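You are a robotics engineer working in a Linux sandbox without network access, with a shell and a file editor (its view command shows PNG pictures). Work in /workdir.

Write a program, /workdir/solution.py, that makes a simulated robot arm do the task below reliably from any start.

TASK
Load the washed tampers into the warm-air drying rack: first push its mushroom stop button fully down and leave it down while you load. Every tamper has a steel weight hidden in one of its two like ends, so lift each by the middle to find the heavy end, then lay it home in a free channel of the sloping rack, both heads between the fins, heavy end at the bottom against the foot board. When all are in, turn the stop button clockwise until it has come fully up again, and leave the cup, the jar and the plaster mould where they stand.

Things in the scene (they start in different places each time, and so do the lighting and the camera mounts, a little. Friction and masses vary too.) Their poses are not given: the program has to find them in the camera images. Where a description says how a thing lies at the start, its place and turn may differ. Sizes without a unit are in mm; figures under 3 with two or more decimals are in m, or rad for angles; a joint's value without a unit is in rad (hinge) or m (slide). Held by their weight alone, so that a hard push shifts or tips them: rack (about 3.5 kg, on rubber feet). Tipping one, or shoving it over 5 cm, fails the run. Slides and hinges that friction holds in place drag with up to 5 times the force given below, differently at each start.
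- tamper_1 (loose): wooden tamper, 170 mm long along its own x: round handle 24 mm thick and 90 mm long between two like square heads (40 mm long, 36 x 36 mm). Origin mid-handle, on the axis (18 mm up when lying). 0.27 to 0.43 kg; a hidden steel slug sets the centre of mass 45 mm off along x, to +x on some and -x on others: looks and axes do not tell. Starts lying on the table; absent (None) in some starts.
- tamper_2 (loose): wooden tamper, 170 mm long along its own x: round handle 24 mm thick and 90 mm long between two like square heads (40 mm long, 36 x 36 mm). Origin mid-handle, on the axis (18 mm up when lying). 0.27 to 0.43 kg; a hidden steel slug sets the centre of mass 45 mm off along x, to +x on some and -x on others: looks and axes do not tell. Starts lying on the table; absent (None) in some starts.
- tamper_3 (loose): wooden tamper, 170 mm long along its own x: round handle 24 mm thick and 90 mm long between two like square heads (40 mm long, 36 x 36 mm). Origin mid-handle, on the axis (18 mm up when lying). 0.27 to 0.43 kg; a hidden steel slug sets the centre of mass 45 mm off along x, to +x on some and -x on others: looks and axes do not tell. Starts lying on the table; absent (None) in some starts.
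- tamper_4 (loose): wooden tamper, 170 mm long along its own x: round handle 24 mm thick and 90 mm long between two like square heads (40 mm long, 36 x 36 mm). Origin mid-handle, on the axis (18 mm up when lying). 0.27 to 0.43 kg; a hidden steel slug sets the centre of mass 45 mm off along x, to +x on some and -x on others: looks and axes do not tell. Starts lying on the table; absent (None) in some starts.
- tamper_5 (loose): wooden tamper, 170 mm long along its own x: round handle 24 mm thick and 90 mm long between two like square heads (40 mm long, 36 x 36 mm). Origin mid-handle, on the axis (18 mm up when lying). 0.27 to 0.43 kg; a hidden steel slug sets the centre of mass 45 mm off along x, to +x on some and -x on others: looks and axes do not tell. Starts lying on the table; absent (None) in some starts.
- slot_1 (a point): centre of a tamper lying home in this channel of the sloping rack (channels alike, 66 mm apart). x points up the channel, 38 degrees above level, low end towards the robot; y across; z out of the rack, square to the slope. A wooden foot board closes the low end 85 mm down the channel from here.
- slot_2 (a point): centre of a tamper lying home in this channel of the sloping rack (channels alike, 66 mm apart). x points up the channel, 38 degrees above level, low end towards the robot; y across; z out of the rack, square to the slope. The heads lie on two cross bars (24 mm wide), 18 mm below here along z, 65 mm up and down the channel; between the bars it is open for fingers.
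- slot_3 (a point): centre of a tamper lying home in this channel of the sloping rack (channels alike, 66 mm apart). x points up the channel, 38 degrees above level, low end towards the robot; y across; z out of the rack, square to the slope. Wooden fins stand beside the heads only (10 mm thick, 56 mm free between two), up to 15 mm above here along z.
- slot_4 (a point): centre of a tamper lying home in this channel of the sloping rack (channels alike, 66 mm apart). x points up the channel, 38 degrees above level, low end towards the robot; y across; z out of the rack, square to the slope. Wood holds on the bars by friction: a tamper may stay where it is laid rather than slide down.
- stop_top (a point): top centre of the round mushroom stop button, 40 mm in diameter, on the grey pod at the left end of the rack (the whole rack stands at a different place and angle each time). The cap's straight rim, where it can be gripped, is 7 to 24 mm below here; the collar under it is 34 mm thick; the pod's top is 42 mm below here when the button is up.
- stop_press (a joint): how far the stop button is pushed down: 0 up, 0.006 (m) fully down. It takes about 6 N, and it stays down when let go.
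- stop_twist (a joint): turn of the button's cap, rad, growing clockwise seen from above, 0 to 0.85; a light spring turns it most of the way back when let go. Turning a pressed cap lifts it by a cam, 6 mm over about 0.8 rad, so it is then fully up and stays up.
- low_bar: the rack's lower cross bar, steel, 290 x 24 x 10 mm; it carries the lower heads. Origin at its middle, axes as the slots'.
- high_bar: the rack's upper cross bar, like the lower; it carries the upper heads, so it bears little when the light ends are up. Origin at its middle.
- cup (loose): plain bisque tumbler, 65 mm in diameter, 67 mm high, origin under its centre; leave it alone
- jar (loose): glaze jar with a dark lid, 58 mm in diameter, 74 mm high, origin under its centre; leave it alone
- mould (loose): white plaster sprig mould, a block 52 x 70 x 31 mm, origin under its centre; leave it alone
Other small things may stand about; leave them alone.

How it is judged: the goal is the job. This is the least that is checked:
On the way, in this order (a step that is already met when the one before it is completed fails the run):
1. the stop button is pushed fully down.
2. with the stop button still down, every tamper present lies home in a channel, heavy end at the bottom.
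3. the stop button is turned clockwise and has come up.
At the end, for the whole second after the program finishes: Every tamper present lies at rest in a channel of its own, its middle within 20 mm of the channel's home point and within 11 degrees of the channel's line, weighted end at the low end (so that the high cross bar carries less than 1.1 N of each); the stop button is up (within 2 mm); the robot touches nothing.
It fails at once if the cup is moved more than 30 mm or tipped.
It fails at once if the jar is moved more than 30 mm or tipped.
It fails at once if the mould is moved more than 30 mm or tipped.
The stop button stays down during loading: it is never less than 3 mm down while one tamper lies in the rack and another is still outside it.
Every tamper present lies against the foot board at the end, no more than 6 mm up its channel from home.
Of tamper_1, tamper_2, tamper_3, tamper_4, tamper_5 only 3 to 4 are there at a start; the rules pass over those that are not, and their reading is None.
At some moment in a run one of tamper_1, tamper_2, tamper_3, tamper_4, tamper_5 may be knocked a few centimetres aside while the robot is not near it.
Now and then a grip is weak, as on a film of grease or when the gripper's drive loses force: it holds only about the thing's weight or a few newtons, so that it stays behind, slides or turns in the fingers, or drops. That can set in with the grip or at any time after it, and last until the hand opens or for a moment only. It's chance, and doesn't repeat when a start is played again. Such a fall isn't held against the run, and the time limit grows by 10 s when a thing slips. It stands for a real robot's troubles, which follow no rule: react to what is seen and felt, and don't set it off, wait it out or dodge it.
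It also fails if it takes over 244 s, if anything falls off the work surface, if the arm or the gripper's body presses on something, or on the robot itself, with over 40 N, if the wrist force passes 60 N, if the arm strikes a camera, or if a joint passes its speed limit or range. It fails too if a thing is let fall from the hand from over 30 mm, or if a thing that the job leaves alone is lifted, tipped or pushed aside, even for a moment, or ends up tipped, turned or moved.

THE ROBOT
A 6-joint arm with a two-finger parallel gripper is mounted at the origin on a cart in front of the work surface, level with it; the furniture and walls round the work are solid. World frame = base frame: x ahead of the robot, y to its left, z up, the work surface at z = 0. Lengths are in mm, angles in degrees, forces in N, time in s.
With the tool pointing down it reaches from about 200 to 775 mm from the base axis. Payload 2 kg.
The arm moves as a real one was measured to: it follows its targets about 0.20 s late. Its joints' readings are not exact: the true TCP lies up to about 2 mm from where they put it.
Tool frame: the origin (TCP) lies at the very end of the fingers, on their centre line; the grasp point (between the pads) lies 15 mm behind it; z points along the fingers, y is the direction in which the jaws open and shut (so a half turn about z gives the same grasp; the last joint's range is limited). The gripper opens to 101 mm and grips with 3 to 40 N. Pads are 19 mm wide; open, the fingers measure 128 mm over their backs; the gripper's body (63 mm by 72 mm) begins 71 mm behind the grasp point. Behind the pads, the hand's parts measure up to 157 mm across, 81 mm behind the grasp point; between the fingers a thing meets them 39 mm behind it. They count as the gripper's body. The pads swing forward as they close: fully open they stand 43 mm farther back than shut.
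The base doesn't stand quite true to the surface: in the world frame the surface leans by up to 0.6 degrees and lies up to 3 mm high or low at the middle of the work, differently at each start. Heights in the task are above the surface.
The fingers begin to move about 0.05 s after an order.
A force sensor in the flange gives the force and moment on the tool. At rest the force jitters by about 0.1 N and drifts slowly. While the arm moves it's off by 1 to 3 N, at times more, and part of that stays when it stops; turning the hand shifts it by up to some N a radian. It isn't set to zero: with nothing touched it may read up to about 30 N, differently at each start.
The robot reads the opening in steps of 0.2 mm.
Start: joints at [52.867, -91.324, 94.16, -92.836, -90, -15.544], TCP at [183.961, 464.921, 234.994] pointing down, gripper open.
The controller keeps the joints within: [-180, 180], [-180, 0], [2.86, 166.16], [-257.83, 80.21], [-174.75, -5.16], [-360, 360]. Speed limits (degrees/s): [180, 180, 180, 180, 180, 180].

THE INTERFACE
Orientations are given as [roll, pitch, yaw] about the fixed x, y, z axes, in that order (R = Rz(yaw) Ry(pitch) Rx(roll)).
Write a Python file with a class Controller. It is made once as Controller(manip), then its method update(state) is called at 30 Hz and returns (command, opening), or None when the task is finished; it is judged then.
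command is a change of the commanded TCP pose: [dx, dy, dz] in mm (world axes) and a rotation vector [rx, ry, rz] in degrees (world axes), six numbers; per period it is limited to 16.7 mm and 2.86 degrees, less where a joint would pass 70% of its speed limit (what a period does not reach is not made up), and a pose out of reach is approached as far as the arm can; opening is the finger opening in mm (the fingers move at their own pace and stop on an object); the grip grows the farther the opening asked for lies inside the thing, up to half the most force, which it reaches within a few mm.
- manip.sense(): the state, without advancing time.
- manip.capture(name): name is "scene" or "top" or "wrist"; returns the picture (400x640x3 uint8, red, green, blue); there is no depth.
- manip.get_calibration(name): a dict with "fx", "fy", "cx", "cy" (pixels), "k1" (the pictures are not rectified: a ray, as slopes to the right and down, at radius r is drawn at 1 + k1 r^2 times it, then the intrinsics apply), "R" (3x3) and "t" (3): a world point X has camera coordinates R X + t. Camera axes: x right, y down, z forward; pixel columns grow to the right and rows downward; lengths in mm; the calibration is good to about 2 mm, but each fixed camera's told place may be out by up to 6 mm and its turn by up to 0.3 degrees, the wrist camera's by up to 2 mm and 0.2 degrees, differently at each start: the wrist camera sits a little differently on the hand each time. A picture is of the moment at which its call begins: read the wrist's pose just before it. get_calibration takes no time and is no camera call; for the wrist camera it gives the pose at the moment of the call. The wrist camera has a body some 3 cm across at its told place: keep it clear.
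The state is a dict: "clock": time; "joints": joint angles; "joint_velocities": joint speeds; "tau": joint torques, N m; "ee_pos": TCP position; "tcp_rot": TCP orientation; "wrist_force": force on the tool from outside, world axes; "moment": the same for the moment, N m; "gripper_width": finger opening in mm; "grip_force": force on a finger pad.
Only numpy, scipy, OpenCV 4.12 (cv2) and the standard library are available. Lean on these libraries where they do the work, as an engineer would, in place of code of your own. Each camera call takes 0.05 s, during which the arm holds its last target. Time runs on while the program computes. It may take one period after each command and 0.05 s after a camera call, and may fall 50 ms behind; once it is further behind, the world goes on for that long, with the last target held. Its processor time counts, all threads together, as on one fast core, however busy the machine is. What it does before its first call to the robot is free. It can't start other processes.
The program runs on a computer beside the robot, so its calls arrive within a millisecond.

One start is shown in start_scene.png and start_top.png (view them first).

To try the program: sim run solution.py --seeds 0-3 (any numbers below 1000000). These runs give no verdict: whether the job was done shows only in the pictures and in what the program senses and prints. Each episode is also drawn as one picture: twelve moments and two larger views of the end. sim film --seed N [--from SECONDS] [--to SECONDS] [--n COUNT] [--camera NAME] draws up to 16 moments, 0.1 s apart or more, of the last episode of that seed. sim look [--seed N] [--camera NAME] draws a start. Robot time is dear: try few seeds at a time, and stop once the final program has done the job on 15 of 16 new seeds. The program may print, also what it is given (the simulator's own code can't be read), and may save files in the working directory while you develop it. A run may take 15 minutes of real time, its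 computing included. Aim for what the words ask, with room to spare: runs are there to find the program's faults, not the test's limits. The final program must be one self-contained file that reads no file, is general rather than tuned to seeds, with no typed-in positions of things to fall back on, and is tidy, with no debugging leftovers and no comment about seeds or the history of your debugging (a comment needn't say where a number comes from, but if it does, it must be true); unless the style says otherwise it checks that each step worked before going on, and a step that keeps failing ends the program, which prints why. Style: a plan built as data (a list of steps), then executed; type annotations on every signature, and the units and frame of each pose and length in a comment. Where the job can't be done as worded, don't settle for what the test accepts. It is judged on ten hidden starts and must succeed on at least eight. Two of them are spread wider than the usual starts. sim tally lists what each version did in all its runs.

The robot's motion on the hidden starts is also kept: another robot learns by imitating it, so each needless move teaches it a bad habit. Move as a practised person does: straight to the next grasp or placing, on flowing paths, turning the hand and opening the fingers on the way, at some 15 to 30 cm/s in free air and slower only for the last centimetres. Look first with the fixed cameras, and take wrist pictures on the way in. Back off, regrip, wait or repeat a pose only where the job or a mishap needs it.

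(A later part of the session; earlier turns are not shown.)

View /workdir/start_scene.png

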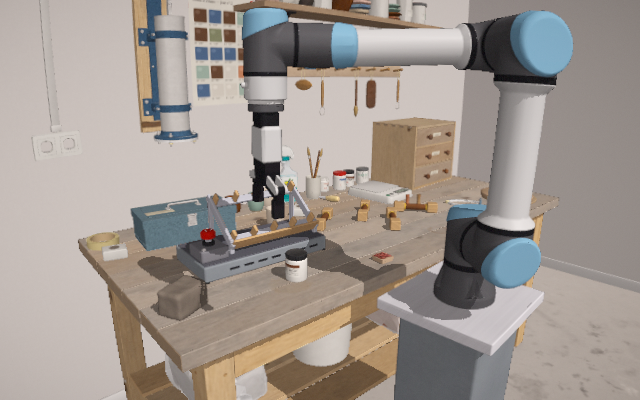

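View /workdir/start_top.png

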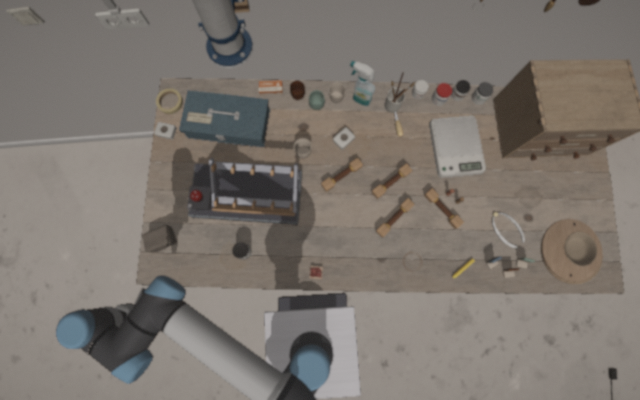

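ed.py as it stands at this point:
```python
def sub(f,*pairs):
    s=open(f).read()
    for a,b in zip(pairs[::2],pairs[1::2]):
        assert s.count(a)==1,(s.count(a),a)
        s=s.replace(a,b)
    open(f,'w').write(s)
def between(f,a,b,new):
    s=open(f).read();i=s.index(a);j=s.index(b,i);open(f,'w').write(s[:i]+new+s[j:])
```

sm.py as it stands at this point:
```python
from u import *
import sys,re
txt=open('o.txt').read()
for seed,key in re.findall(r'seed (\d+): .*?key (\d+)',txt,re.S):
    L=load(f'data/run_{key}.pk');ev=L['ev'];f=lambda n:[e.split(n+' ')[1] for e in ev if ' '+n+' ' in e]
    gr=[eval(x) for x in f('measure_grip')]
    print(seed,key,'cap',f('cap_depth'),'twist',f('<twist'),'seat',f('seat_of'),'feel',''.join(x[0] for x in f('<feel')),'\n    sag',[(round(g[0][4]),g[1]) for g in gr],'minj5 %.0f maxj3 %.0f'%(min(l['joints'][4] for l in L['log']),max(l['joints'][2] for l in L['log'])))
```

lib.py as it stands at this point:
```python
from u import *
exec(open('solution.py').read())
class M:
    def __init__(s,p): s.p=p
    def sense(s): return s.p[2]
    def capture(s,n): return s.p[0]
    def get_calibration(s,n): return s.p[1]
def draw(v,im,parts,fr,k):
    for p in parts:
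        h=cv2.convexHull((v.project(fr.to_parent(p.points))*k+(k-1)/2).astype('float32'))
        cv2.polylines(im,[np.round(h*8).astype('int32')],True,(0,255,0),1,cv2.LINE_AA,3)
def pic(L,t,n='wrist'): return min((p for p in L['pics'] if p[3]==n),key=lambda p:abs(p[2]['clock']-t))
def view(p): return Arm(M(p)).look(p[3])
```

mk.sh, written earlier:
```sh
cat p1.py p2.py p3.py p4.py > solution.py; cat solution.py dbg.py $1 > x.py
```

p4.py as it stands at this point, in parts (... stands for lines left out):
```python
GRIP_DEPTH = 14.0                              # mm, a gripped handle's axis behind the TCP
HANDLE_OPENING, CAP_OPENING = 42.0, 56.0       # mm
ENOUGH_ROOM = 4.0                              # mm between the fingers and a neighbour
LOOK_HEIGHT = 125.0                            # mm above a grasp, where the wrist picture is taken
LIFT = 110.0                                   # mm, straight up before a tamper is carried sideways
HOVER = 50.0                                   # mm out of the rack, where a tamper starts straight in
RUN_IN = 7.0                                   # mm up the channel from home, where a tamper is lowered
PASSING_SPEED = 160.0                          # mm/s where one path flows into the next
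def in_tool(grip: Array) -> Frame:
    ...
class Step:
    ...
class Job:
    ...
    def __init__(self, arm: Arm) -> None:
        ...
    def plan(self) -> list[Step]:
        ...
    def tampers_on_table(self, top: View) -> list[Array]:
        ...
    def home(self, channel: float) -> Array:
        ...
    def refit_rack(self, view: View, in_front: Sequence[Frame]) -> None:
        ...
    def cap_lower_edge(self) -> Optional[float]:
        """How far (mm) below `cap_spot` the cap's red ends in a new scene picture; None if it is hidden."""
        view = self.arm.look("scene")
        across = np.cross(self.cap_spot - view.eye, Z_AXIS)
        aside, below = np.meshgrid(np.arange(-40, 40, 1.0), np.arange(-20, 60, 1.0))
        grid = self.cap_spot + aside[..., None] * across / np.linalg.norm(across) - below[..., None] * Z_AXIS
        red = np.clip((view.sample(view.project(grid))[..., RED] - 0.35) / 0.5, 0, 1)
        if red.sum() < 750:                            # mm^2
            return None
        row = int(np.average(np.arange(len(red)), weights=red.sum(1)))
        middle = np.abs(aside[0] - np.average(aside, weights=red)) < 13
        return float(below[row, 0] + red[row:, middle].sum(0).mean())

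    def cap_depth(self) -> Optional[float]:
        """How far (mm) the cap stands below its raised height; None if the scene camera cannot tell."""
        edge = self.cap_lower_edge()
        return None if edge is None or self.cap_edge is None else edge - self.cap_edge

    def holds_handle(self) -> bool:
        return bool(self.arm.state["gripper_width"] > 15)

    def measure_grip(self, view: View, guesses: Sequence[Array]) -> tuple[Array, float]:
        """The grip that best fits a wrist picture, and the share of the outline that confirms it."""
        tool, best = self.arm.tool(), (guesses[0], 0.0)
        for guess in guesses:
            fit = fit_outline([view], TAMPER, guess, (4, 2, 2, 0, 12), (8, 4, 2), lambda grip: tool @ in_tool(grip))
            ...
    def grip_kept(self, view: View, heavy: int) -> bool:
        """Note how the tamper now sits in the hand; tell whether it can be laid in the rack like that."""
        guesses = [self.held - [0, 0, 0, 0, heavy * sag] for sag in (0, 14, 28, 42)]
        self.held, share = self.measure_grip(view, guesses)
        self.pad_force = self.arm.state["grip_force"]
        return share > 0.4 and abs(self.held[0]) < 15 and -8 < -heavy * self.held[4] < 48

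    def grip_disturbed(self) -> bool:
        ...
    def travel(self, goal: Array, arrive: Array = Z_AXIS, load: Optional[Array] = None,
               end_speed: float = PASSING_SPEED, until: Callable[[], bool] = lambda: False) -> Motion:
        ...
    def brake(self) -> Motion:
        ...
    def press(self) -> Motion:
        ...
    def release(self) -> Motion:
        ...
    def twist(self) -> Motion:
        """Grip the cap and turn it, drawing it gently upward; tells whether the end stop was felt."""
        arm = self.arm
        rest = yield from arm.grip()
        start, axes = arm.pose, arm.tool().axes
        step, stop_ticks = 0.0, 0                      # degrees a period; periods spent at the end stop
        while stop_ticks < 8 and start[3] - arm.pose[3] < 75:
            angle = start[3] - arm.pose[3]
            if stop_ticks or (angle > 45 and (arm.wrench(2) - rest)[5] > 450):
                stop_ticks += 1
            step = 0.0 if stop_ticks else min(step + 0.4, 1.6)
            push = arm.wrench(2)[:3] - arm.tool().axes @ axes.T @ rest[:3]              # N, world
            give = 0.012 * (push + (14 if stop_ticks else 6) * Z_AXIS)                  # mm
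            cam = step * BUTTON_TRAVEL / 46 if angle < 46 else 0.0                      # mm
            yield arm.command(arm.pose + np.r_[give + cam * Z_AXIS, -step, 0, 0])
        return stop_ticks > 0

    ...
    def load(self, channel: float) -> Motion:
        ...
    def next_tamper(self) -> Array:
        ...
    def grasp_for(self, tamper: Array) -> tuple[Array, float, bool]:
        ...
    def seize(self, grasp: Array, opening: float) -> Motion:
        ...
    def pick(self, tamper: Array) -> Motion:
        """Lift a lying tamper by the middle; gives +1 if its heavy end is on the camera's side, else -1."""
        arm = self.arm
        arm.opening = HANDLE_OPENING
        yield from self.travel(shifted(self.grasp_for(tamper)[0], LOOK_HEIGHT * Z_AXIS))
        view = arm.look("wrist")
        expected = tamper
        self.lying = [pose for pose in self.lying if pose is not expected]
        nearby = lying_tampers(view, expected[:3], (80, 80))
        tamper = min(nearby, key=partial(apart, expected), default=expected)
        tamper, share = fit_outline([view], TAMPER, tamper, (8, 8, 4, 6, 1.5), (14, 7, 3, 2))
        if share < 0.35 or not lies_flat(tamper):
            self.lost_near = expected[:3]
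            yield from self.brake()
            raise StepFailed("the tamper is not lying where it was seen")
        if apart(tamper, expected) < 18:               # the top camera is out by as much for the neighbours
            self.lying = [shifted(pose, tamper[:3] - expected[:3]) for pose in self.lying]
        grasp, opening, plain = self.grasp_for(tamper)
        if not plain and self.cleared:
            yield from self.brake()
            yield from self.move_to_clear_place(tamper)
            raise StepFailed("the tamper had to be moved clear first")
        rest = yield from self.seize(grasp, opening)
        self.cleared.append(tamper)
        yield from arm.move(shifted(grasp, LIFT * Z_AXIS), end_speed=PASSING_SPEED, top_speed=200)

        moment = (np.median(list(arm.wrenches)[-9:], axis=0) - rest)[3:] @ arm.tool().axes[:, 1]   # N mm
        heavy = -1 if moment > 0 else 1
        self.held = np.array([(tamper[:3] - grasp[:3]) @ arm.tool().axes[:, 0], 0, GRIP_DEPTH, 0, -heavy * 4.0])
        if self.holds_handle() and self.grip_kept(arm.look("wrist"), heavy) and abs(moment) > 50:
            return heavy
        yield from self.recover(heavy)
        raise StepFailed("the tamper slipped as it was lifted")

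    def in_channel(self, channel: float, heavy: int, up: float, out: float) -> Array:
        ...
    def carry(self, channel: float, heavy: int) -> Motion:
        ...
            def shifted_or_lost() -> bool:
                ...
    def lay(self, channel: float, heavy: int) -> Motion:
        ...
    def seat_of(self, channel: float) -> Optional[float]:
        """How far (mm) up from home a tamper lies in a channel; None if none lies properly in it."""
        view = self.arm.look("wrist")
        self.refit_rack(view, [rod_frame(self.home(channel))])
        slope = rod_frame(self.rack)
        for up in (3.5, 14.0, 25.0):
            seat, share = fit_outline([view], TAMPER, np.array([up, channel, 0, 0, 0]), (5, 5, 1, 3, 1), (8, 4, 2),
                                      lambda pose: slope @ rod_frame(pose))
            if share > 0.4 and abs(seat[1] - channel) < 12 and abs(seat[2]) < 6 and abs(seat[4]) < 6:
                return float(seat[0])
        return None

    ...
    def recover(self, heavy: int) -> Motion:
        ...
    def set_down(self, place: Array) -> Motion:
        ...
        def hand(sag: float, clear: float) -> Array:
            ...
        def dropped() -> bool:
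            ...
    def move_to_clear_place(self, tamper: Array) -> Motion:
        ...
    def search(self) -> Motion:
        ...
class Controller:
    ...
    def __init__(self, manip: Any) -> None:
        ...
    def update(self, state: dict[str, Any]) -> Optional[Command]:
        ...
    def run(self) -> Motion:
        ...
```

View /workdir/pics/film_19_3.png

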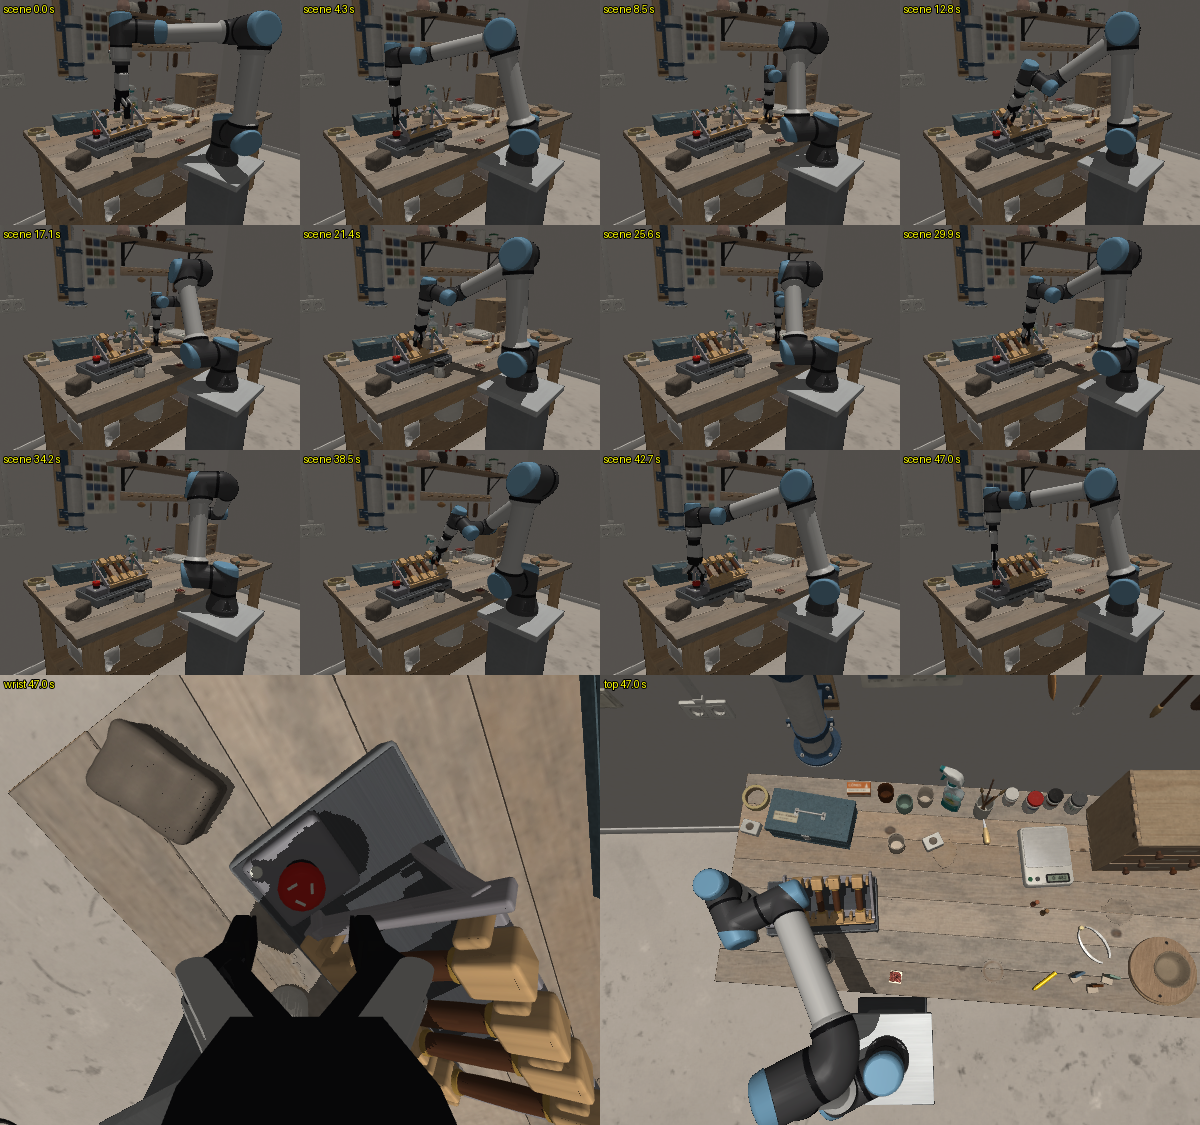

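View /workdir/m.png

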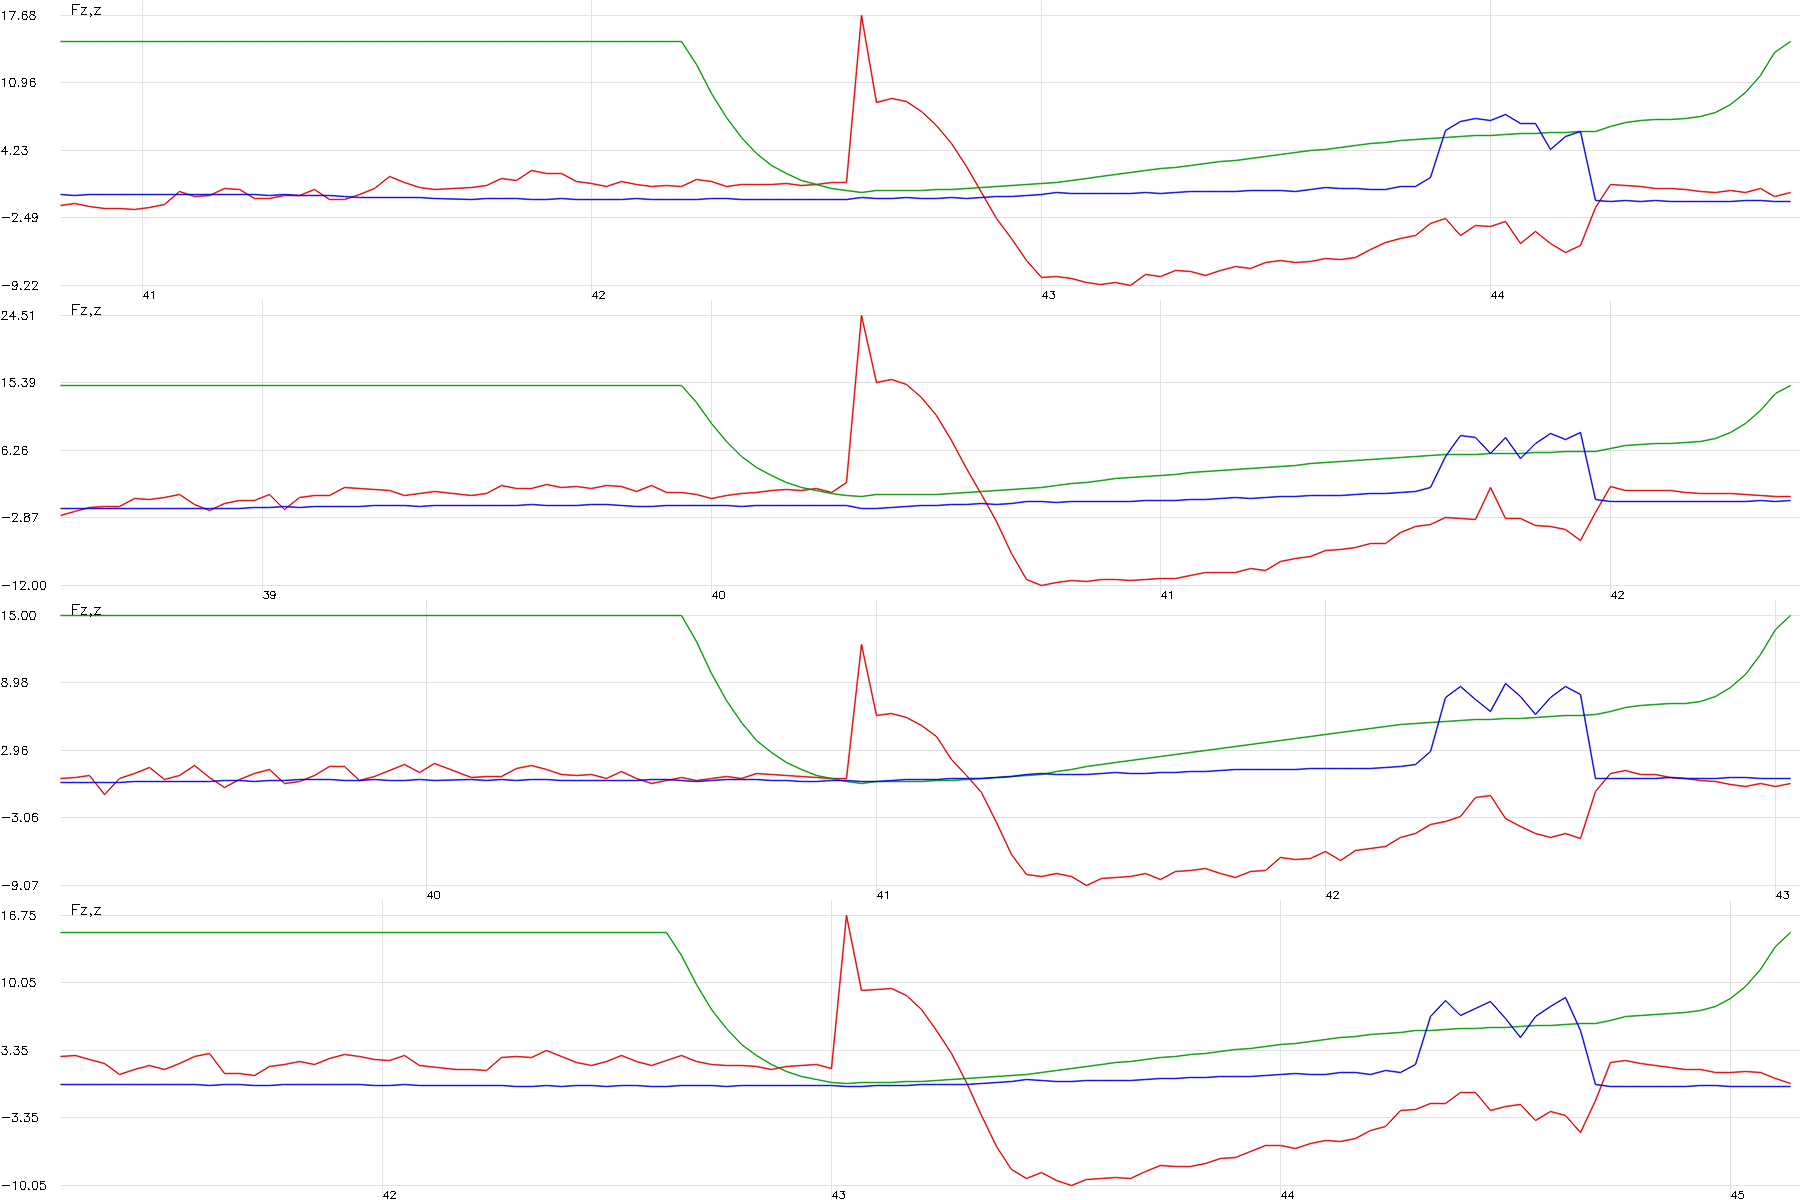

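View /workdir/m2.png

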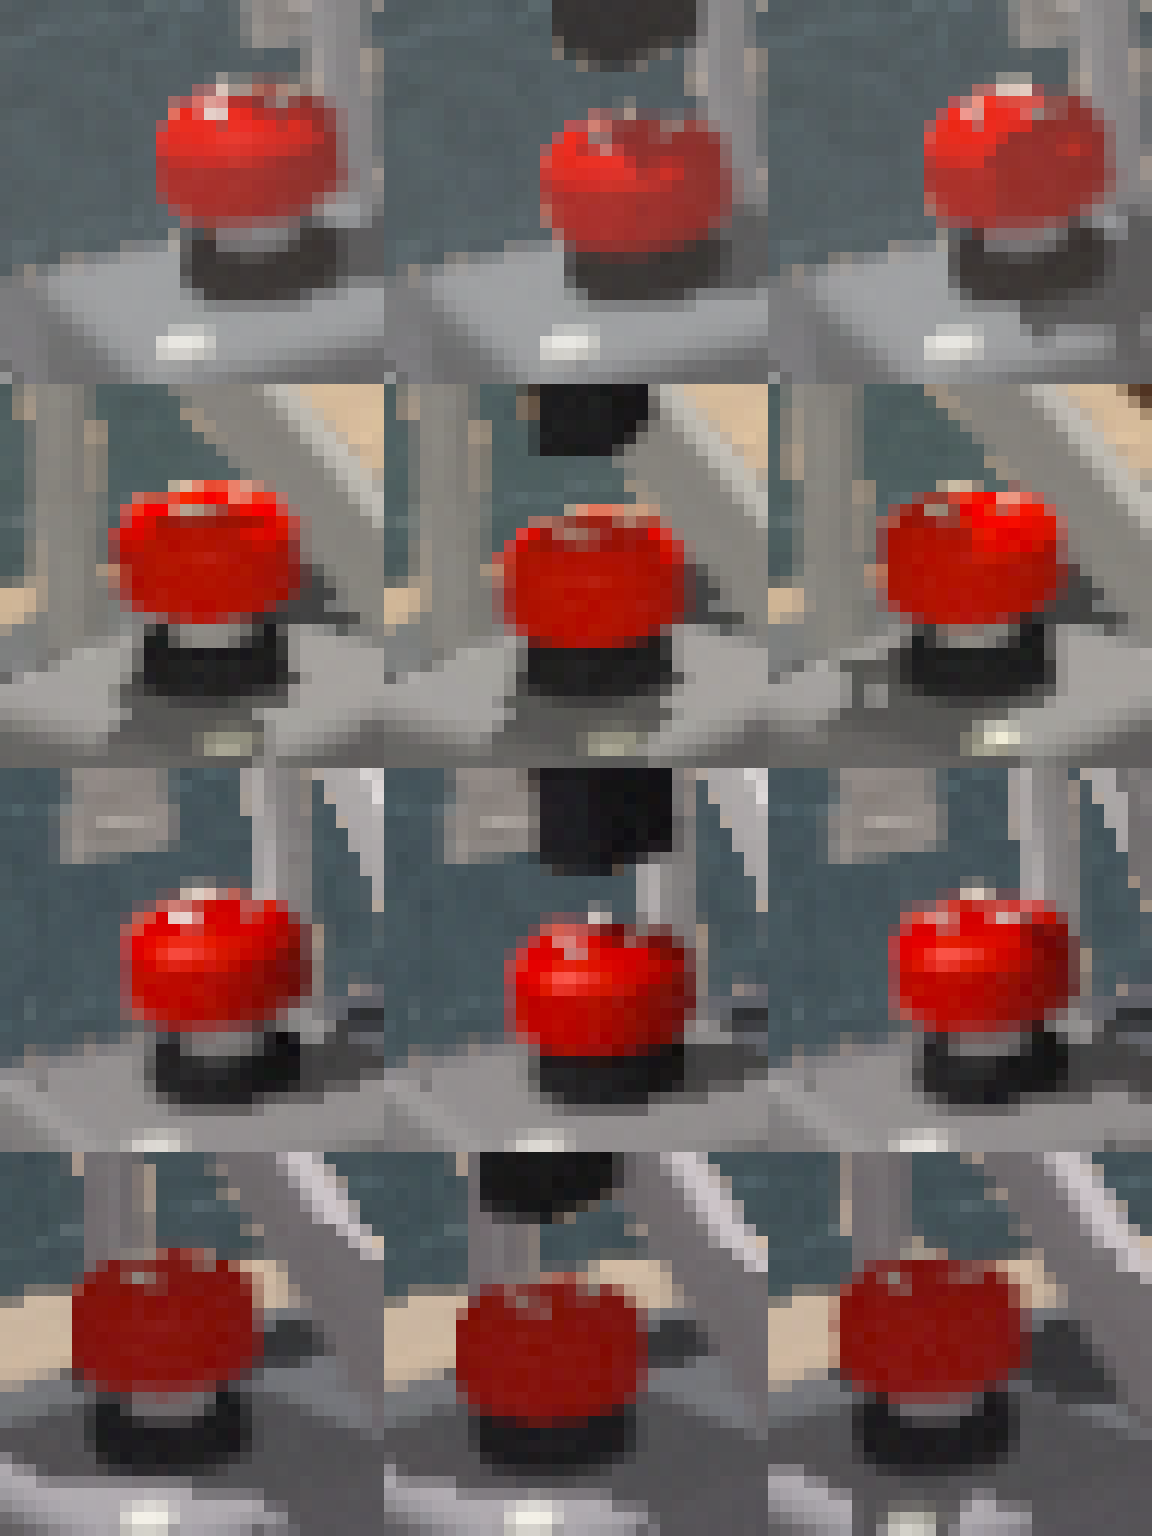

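```bash
cd /workdir; python3 - <<'E'
from ed import *
sub('p4.py','give = 0.012 * (push + (14 if stop_ticks else 6) * Z_AXIS)                  # mm','give = 0.012 * (push + (16 if stop_ticks else 8) * Z_AXIS)                  # mm','cam = step * BUTTON_TRAVEL / 46 if angle < 46 else 0.0                      # mm','cam = step * BUTTON_TRAVEL / 46 if angle < 60 else 0.0                      # mm')
E
sh mk.sh; sim run x.py --seeds 4-11 | tee o.txt | grep -v drawn; python3 sm.py
```

```text
seed 4: ran (46.68 s)
  peaks (forces smoothed over 0.04 s; joint_speed as a share of its limit): {'wrist_N': 26.88, 'joint_speed': 0.46}
  printed:
    key 9227
    all tampers are loaded and the stop button is up
seed 5: ran (46.02 s)
  peaks (forces smoothed over 0.04 s; joint_speed as a share of its limit): {'wrist_N': 24.24, 'joint_speed': 0.46}
  printed:
    key 1633
    all tampers are loaded and the stop button is up
seed 6: ran (39.87 s)
  peaks (forces smoothed over 0.04 s; joint_speed as a share of its limit): {'wrist_N': 25.34, 'joint_speed': 0.51}
  printed:
    key 3865
    all tampers are loaded and the stop button is up
seed 7: ran (38.57 s)
  peaks (forces smoothed over 0.04 s; joint_speed as a share of its limit): {'wrist_N': 25.83, 'joint_speed': 0.53}
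  printed:
    key 2162
    all tampers are loaded and the stop button is up
seed 8: ran (49.15 s)
  peaks (forces smoothed over 0.04 s; joint_speed as a share of its limit): {'wrist_N': 27.52, 'joint_speed': 0.54}
  printed:
    key 218
    all tampers are loaded and the stop button is up
seed 9: ran (37.73 s)
  peaks (forces smoothed over 0.04 s; joint_speed as a share of its limit): {'wrist_N': 24.04, 'joint_speed': 0.46}
  printed:
    key 3943
    all tampers are loaded and the stop button is up
seed 10: ran (37.57 s)
  peaks (forces smoothed over 0.04 s; joint_speed as a share of its limit): {'wrist_N': 24.13, 'joint_speed': 0.49}
  printed:
    key 2683
    all tampers are loaded and the stop button is up
seed 11: ran (43.68 s)
  peaks (forces smoothed over 0.04 s; joint_speed as a share of its limit): {'wrist_N': 31.7, 'joint_speed': 0.51}
  printed:
    key 6003
    all tampers are loaded and the stop button is up
8 run
4 9227 cap ['6.98', '0.01'] twist ['True'] seat ['0.42', '-0.59', '0.60', '0.93'] feel TTTTTTTT 
    sag [(0, 0.92), (1, 0.9), (-3, 0.88), (-16, 0.74), (-3, 0.96), (-3, 0.67), (-2, 0.9), (-3, 0.71)] minj5 -107 maxj3 134
5 1633 cap ['7.72', '0.19'] twist ['True'] seat ['-1.84', '0.28', '0.31', '-0.77'] feel TTTTTTTT 
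    sag [(27, 0.95), (28, 0.87), (3, 0.73), (4, 0.79), (-1, 0.73), (0, 0.79), (-8, 0.83), (-9, 0.62)] minj5 -101 maxj3 126
6 3865 cap ['7.96', '0.21'] twist ['True'] seat ['-0.86', '0.71', '-0.47'] feel TTTTTT 
    sag [(12, 0.83), (12, 0.67), (-2, 0.85), (-1, 0.67), (5, 0.83), (5, 0.77)] minj5 -98 maxj3 140
7 2162 cap ['7.59', '0.35'] twist ['True'] seat ['0.76', '-0.39', '-0.40'] feel TTTTTT 
    sag [(-3, 0.85), (-2, 0.69), (0, 0.77), (1, 0.81), (0, 0.92), (0, 0.83)] minj5 -105 maxj3 143
8 218 cap ['6.91', '-0.12'] twist ['True'] seat ['-5.40', '-0.40', '0.80', '-0.39'] feel TTTTTTTT 
    sag [(-33, 0.79), (-35, 0.73), (1, 0.85), (1, 0.81), (-4, 0.83), (-2, 0.62), (2, 0.87), (1, 0.79)] minj5 -91 maxj3 147
9 3943 cap ['8.59', '0.30'] twist ['True'] seat ['0.85', '-0.89', '0.45'] feel TTTTTT 
    sag [(-8, 0.88), (-7, 0.71), (-23, 0.83), (-23, 0.79), (-8, 0.88), (-10, 0.84)] minj5 -91 maxj3 130
10 2683 cap ['7.17', '0.16'] twist ['True'] seat ['1.06', '1.25', '-0.19'] feel TTTTTT 
    sag [(-5, 0.88), (-3, 0.46), (-7, 0.88), (-6, 0.5), (1, 0.75), (1, 0.71)] minj5 -95 maxj3 130
11 6003 cap ['8.07', '-0.23'] twist ['True'] seat ['-0.15', '-0.19', '0.10', '2.67'] feel TTTTTTTT 
    sag [(1, 0.79), (1, 0.81), (0, 0.75), (0, 0.85), (-26, 0.78), (-26, 0.75), (-5, 0.83), (-5, 0.67)] minj5 -104 maxj3 139
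```

```bash
cd /workdir; cat > t9.py <<'E'
from lib import *
I=[]
for k,what,n in (('218','seat_of',0),('6003','seat_of',3),('2683','seat_of',1),('1633','seat_of',0),('2683','measure_grip',1),('2683','measure_grip',3),('218','measure_grip',5),('1633','measure_grip',7)):
    L=load(f'data/run_{k}.pk');ev=L['ev'];i=[i for i,e in enumerate(ev) if what in e][n];p=pic(L,float(ev[i].split()[0]));v=view(p);val=lambda j:np.array(eval(ev[j].split(' ',2)[2])[0]);print(ev[i-2:i+1])
    fr=rod_frame(val(i-2))@rod_frame(val(i-1)) if what=='seat_of' else Arm(M(p)).tool()@in_tool(val(i))
    im=cv2.resize(p[0][...,::-1],None,fx=3,fy=3,interpolation=2);draw(v,im,TAMPER,fr,3)
    if what=='seat_of': draw(v,im,RACK_WOOD[-1:],rod_frame(val(i-2)),3)
    e=find_edges(v,TAMPER,fr,2)
    for f in e.found: cv2.circle(im,tuple((f*3+1).round().astype(int)),2,(0,0,255),-1)
    I.append(im[150:950,730:1200])
cv2.imwrite('m2.png',np.vstack([np.hstack(I[:4]),np.hstack(I[4:])]))
E
python3 t9.py
```

View /workdir/m2.png

```text
['13.3 fit_outline ([456.2, 129.3, 133.7, 6.0, 38.0], 0.85)', '13.3 fit_outline ([-5.4, 99.3, 0.2, -0.3, -0.2], 0.64)', '13.3 seat_of -5.40']
['37.2 fit_outline ([525.1, 68.2, 131.9, -11.3, 38.0], 0.89)', '37.2 fit_outline ([2.7, -97.5, -0.1, 0.0, 0.1], 0.61)', '37.2 seat_of 2.67']
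['21.8 fit_outline ([613.8, 70.0, 134.9, -8.7, 38.0], 0.84)', '21.8 fit_outline ([1.3, -32.8, -0.1, 0.4, 0.1], 0.54)', '21.8 seat_of 1.25']
['13.0 fit_outline ([605.9, 179.9, 133.1, -5.7, 38.0], 0.82)', '13.0 fit_outline ([-1.8, 98.5, 0.3, -0.2, -0.7], 0.73)', '13.0 seat_of -1.84']
['11.1 fit_outline ([-0.6, -0.8, 14.4, 0.0, -8.0], 0.31)', '11.1 fit_outline ([1.4, -0.8, 13.7, 0.0, -41.3], 0.14)', '11.1 measure_grip ([1.7, -0.7, 13.9, 0.0, -2.9], 0.46)']
['19.5 fit_outline ([-0.8, -0.7, 14.3, 0.0, -8.9], 0.45)', '19.5 fit_outline ([0.9, -1.2, 13.8, 0.0, -43.0], 0.15)', '19.5 measure_grip ([0.2, -0.9, 14.1, 0.0, -6.0], 0.50)']
['30.2 fit_outline ([0.6, 0.1, 14.5, 0.0, -3.5], 0.60)', '30.2 fit_outline ([-4.9, -0.3, 14.6, 0.0, -20.6], 0.19)', '30.2 measure_grip ([1.0, -0.0, 13.9, 0.0, -2.1], 0.62)']
['37.6 fit_outline ([-1.5, 1.2, 14.3, 0.0, -9.5], 0.56)', '37.6 fit_outline ([-0.8, 0.2, 14.0, 0.0, -31.9], 0.17)', '37.6 measure_grip ([-1.1, 1.2, 13.9, 0.0, -8.6], 0.62)']
```

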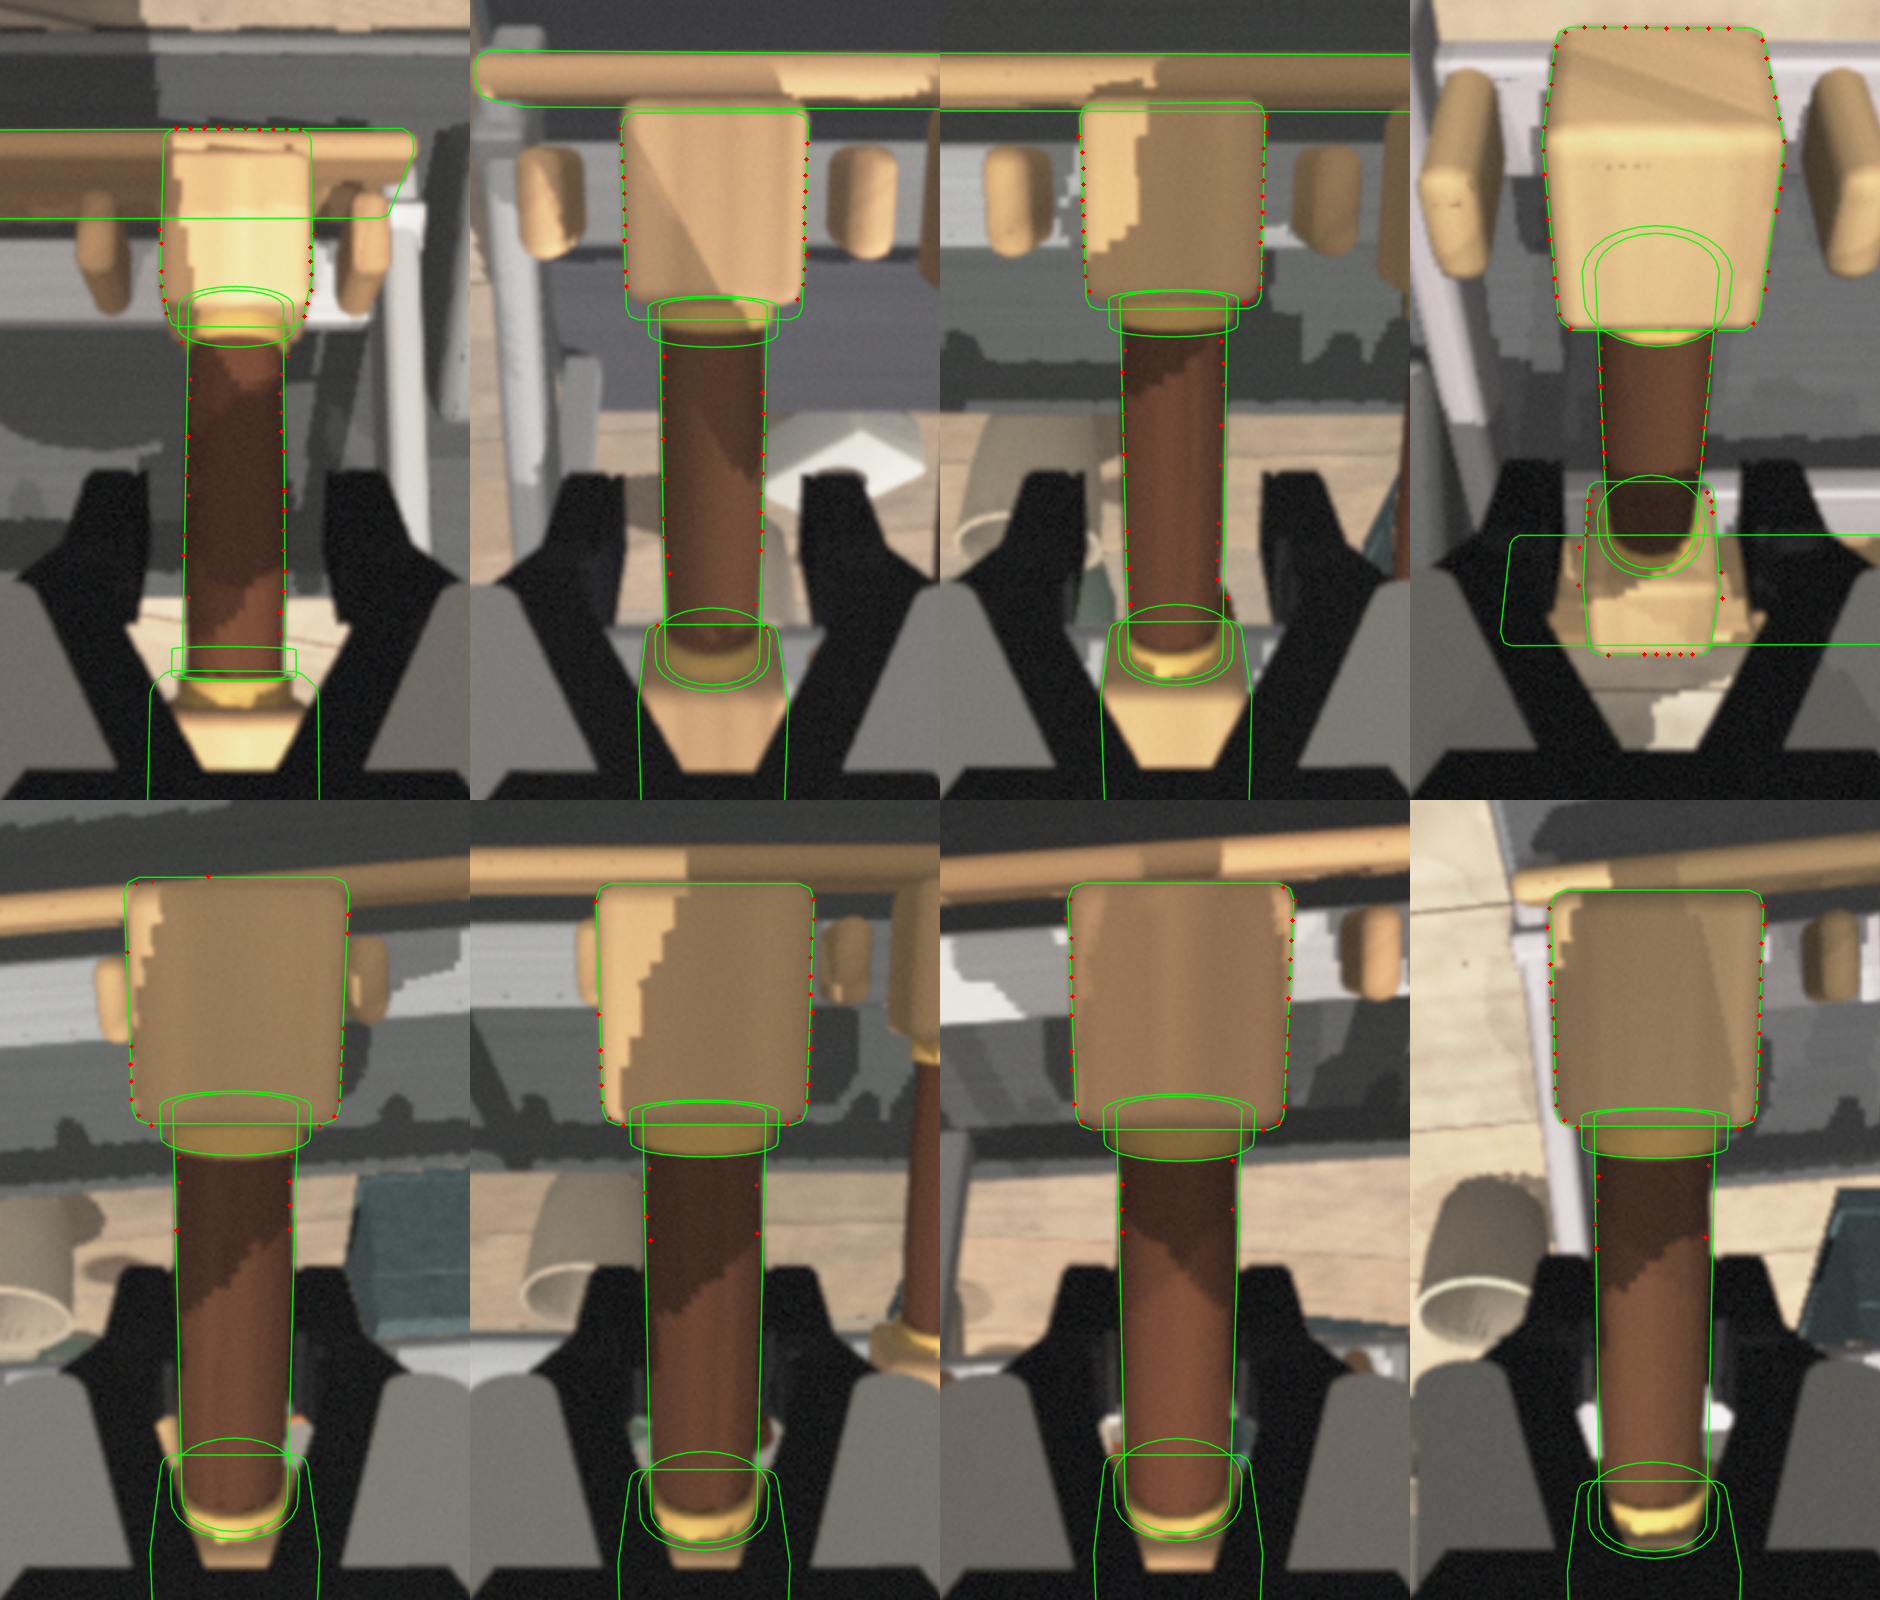

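```bash
cd /workdir; python3 - <<'E'
from ed import *
sub('p4.py','''        self.held, share = self.measure_grip(view, guesses)
        self.pad_force''','''        grip, share = self.measure_grip(view, guesses)
        if share < 0.6 and not self.grip_disturbed():  # a poor view, but the pads have felt nothing
            return True
        self.held, self.pad_force''','''self.pad_force = self.arm.state["grip_force"]
        return share > 0.4''','''self.pad_force = grip, self.arm.state["grip_force"]
        return share > 0.35''','''        if self.holds_handle() and self.grip_kept(arm.look("wrist"), heavy) and''','''        self.pad_force = np.inf
        if self.holds_handle() and self.grip_kept(arm.look("wrist"), heavy) and''',
'''                return float(seat[0])
        return None
''','''                break
        else:
            return None
        if slope.to_local(view.eye)[0] > 45:
            return float(seat[0])
        # From below, the head's end merges with the foot board: go by the brass ring at the handle's end.
        ups = np.arange(-6, 32, 0.5)
        line = np.array([[(x, seat[1] + y, 12.5) for x in (-42, -41, -37, -36) for y in (-3, 0, 3)]])
        seen = view.sample(view.project(slope.to_parent(line + ups[:, None, None] * X_AXIS)))
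        return float(ups[np.argmax((seen[..., WOOD] - seen[..., RED]) @ np.repeat([1, -1], 6))])
''')
E
sh mk.sh; cat > t10.py <<'E'
from lib import *
import glob
for f in sorted(glob.glob('data/run_*.pk')):
    L=load(f);ev=L['ev'];out=[];loaded=set()
    for i,e in enumerate(ev):
        if 'seat_of' in e:
            p=pic(L,float(e.split()[0]));j=Job.__new__(Job);j.arm=Arm(M(p));k=i
            while '38.0]' not in ev[k]: k-=1
            j.rack=np.array(eval(ev[k].split(' ',2)[2])[0]);y=eval(ev[i-1].split(' ',2)[2])[0][1];ch=min(CHANNELS,key=lambda c:abs(c-y));j.loaded=set(loaded)
            out.append((round(rod_frame(j.rack).to_local(view(p).eye)[0]),round(j.seat_of(ch),1)));loaded.add(ch)
    T=[j.tampers_on_table(view(p)) for p in L['pics'] if p[3]=='top']
    print(f,out,[len(t) for t in T],'moved',[round(max([min(apart(a,b) for b in T[0]) for a in t],default=0)) for t in T])
E
python3 t10.py
cat > hack.py <<'E'
import json
CASES=json.load(open('/workdir/cases.json'))
H={'t0':None,'over':False}
def HACK(s,st,r):
    if s.key not in CASES: return r
    tag,nth,delay,dur,o=CASES[s.key]
    if H['t0'] is None:
        hit=[e for e in LOG['ev'] if e.endswith(tag)]
        if len(hit)>nth: H['t0']=float(hit[nth].split()[0])+delay
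    if H['t0'] is None or H['over'] or st['clock']<H['t0']: return r
    if r[1]>0 and H.get('on') or st['clock']>H['t0']+dur: H['over']=True; return r
    if r[1]==0: H['on']=True; return r[0],o
    return r
E
echo '{"9227":[">pick",1,1.0,99,23.2],"1633":[">carry",1,0.7,99,23.2],"3865":[">carry",1,0.5,0.35,45],"2162":[">carry",1,1.9,0.35,45]}' > cases.json; sh mk.sh hack.py;  sim run x.py --seeds 4-7 | tee o.txt ; python3 sm.py
```

```text
data/run_1061.pk [(97, -0.0), (95, 0.0), (91, 0.2), (90, -0.2)] [4, 4, 3, 2, 1, 0] moved [0, 1, 1, 0, 1, 0]
data/run_1633.pk [(153, -1.8), (100, 0.2), (87, 0.2), (-62, 0.0)] [4, 4, 3, 2, 1, 0] moved [0, 1, 1, 1, 0, 0]
data/run_2162.pk [(-82, 0.5), (91, -0.3), (92, -0.3)] [3, 3, 2, 1, 0] moved [0, 1, 2, 1, 0]
data/run_218.pk [(25, 0.5), (92, -0.4), (-82, 0.5), (91, -0.4)] [4, 4, 3, 2, 1, 0] moved [0, 1, 1, 65, 65, 0]
data/run_2683.pk [(-81, 1.5), (-71, 0.5), (93, -0.3)] [3, 3, 2, 1, 0] moved [0, 0, 0, 0, 0]
data/run_308.pk [(91, 0.3), (93, 0.3), (91, -0.2), (101, -0.3)] [4, 4, 3, 2, 1, 0] moved [0, 1, 1, 1, 1, 0]
data/run_3648.pk [(108, -0.4), (141, -1.4), (143, -1.4), (-72, 0.5)] [4, 4, 3, 2, 1, 0] moved [0, 1, 1, 1, 0, 0]
data/run_3865.pk [(119, -0.9), (-87, 0.5), (101, -0.5)] [3, 3, 2, 1, 0] moved [0, 1, 2, 2, 0]
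data/run_3943.pk [(-68, 0.5), (-21, 0.5), (-63, 0.5)] [3, 3, 2, 1, 0] moved [0, 1, 1, 1, 0]
data/run_4095.pk [(93, 0.2), (92, -0.1), (115, -0.6), (-62, 0.5)] [4, 4, 3, 2, 1, 0] moved [0, 2, 1, 0, 0, 0]
data/run_6003.pk [(92, -0.1), (89, -0.2), (-11, 0.0), (-76, 0.0)] [4, 4, 3, 2, 1, 0] moved [0, 1, 1, 1, 0, 0]
data/run_9227.pk [(91, 0.5), (-41, 0.0), (-80, 0.5), (-80, 0.0)] [4, 4, 3, 2, 1, 0] moved [0, 1, 1, 1, 1, 0]
seed 4: ran (54.28 s)
  peaks (forces smoothed over 0.04 s; joint_speed as a share of its limit): {'wrist_N': 25.09, 'joint_speed': 0.46}
  printed:
    key 9227
    21.9 s, load channel 2: the tamper slipped as it was lifted
    all tampers are loaded and the stop button is up
seed 5: ran (55.95 s)
  peaks (forces smoothed over 0.04 s; joint_speed as a share of its limit): {'wrist_N': 24.24, 'joint_speed': 0.46}
  printed:
    key 1633
    23.9 s, load channel 2: the tamper slipped on the way
    all tampers are loaded and the stop button is up
seed 6: ran (60.85 s, 0.75 s of it while the program computed)
  peaks (forces smoothed over 0.04 s; joint_speed as a share of its limit): {'wrist_N': 25.15, 'joint_speed': 0.52}
  printed:
    key 3865
    20.0 s, load channel 3: the tamper slipped on the way
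    all tampers are loaded and the stop button is up
seed 7: ran (59.97 s, 2.73 s of it while the program computed)
  peaks (forces smoothed over 0.04 s; joint_speed as a share of its limit): {'wrist_N': 24.99, 'joint_speed': 0.53}
  printed:
    key 2162
    20.7 s, load channel 3: the tamper slipped on the way
    27.9 s, load channel 3: the fingers did not close on a handle
    35.4 s, load channel 3: the fingers did not close on a handle
    43.3 s, load channel 3: the fingers did not close on a handle
    51.0 s, load channel 3: the fingers did not close on a handle
    58.7 s, load channel 3: the fingers did not close on a handle
    stopped: 'load channel 3' keeps failing
seed 4 drawn, picture: /workdir/pics/film_31_4.png
seed 5 drawn, picture: /workdir/pics/film_31_5.png
seed 6 drawn, picture: /workdir/pics/film_31_6.png
seed 7 drawn, picture: /workdir/pics/film_31_7.png
4 run
4 9227 cap ['6.98', '-0.14'] twist ['True'] seat ['0.42', '-0.11', '0.50', '0.50'] feel TTTTTTTTT 
    sag [(0, 0.92), (1, 0.9), (-62, 0.89), (-64, 0.87), (1, 0.92), (1, 0.94), (-4, 0.85), (-3, 0.65), (-5, 0.92), (-5, 0.65)] minj5 -107 maxj3 131
5 1633 cap ['7.72', '0.21'] twist ['True'] seat ['-1.84', '0.40', '0.15', '0.00'] feel TTTTTTTTT 
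    sag [(27, 0.95), (28, 0.87), (3, 0.73), (17, 0.91), (60, 0.81), (60, 0.81), (5, 0.74), (6, 0.83), (0, 0.75), (0, 0.71), (-7, 0.81), (-7, 0.62)] minj5 -100 maxj3 126
6 3865 cap ['7.96', '0.04'] twist ['True'] seat ['-0.43', '-0.56', '-0.66'] feel TTTTTTT 
    sag [(6, 0.9), (7, 0.78), (-2, 0.9), (-24, 0.45), (-49, 0.48), (4, 0.86), (4, 0.67), (6, 0.85), (6, 0.67)] minj5 -101 maxj3 139
7 2162 cap ['7.59'] twist [] seat ['0.50'] feel TT 
    sag [(-3, 0.85), (-2, 0.69), (0, 0.77), (40, 0.13), (40, 0.05)] minj5 -105 maxj3 143
```

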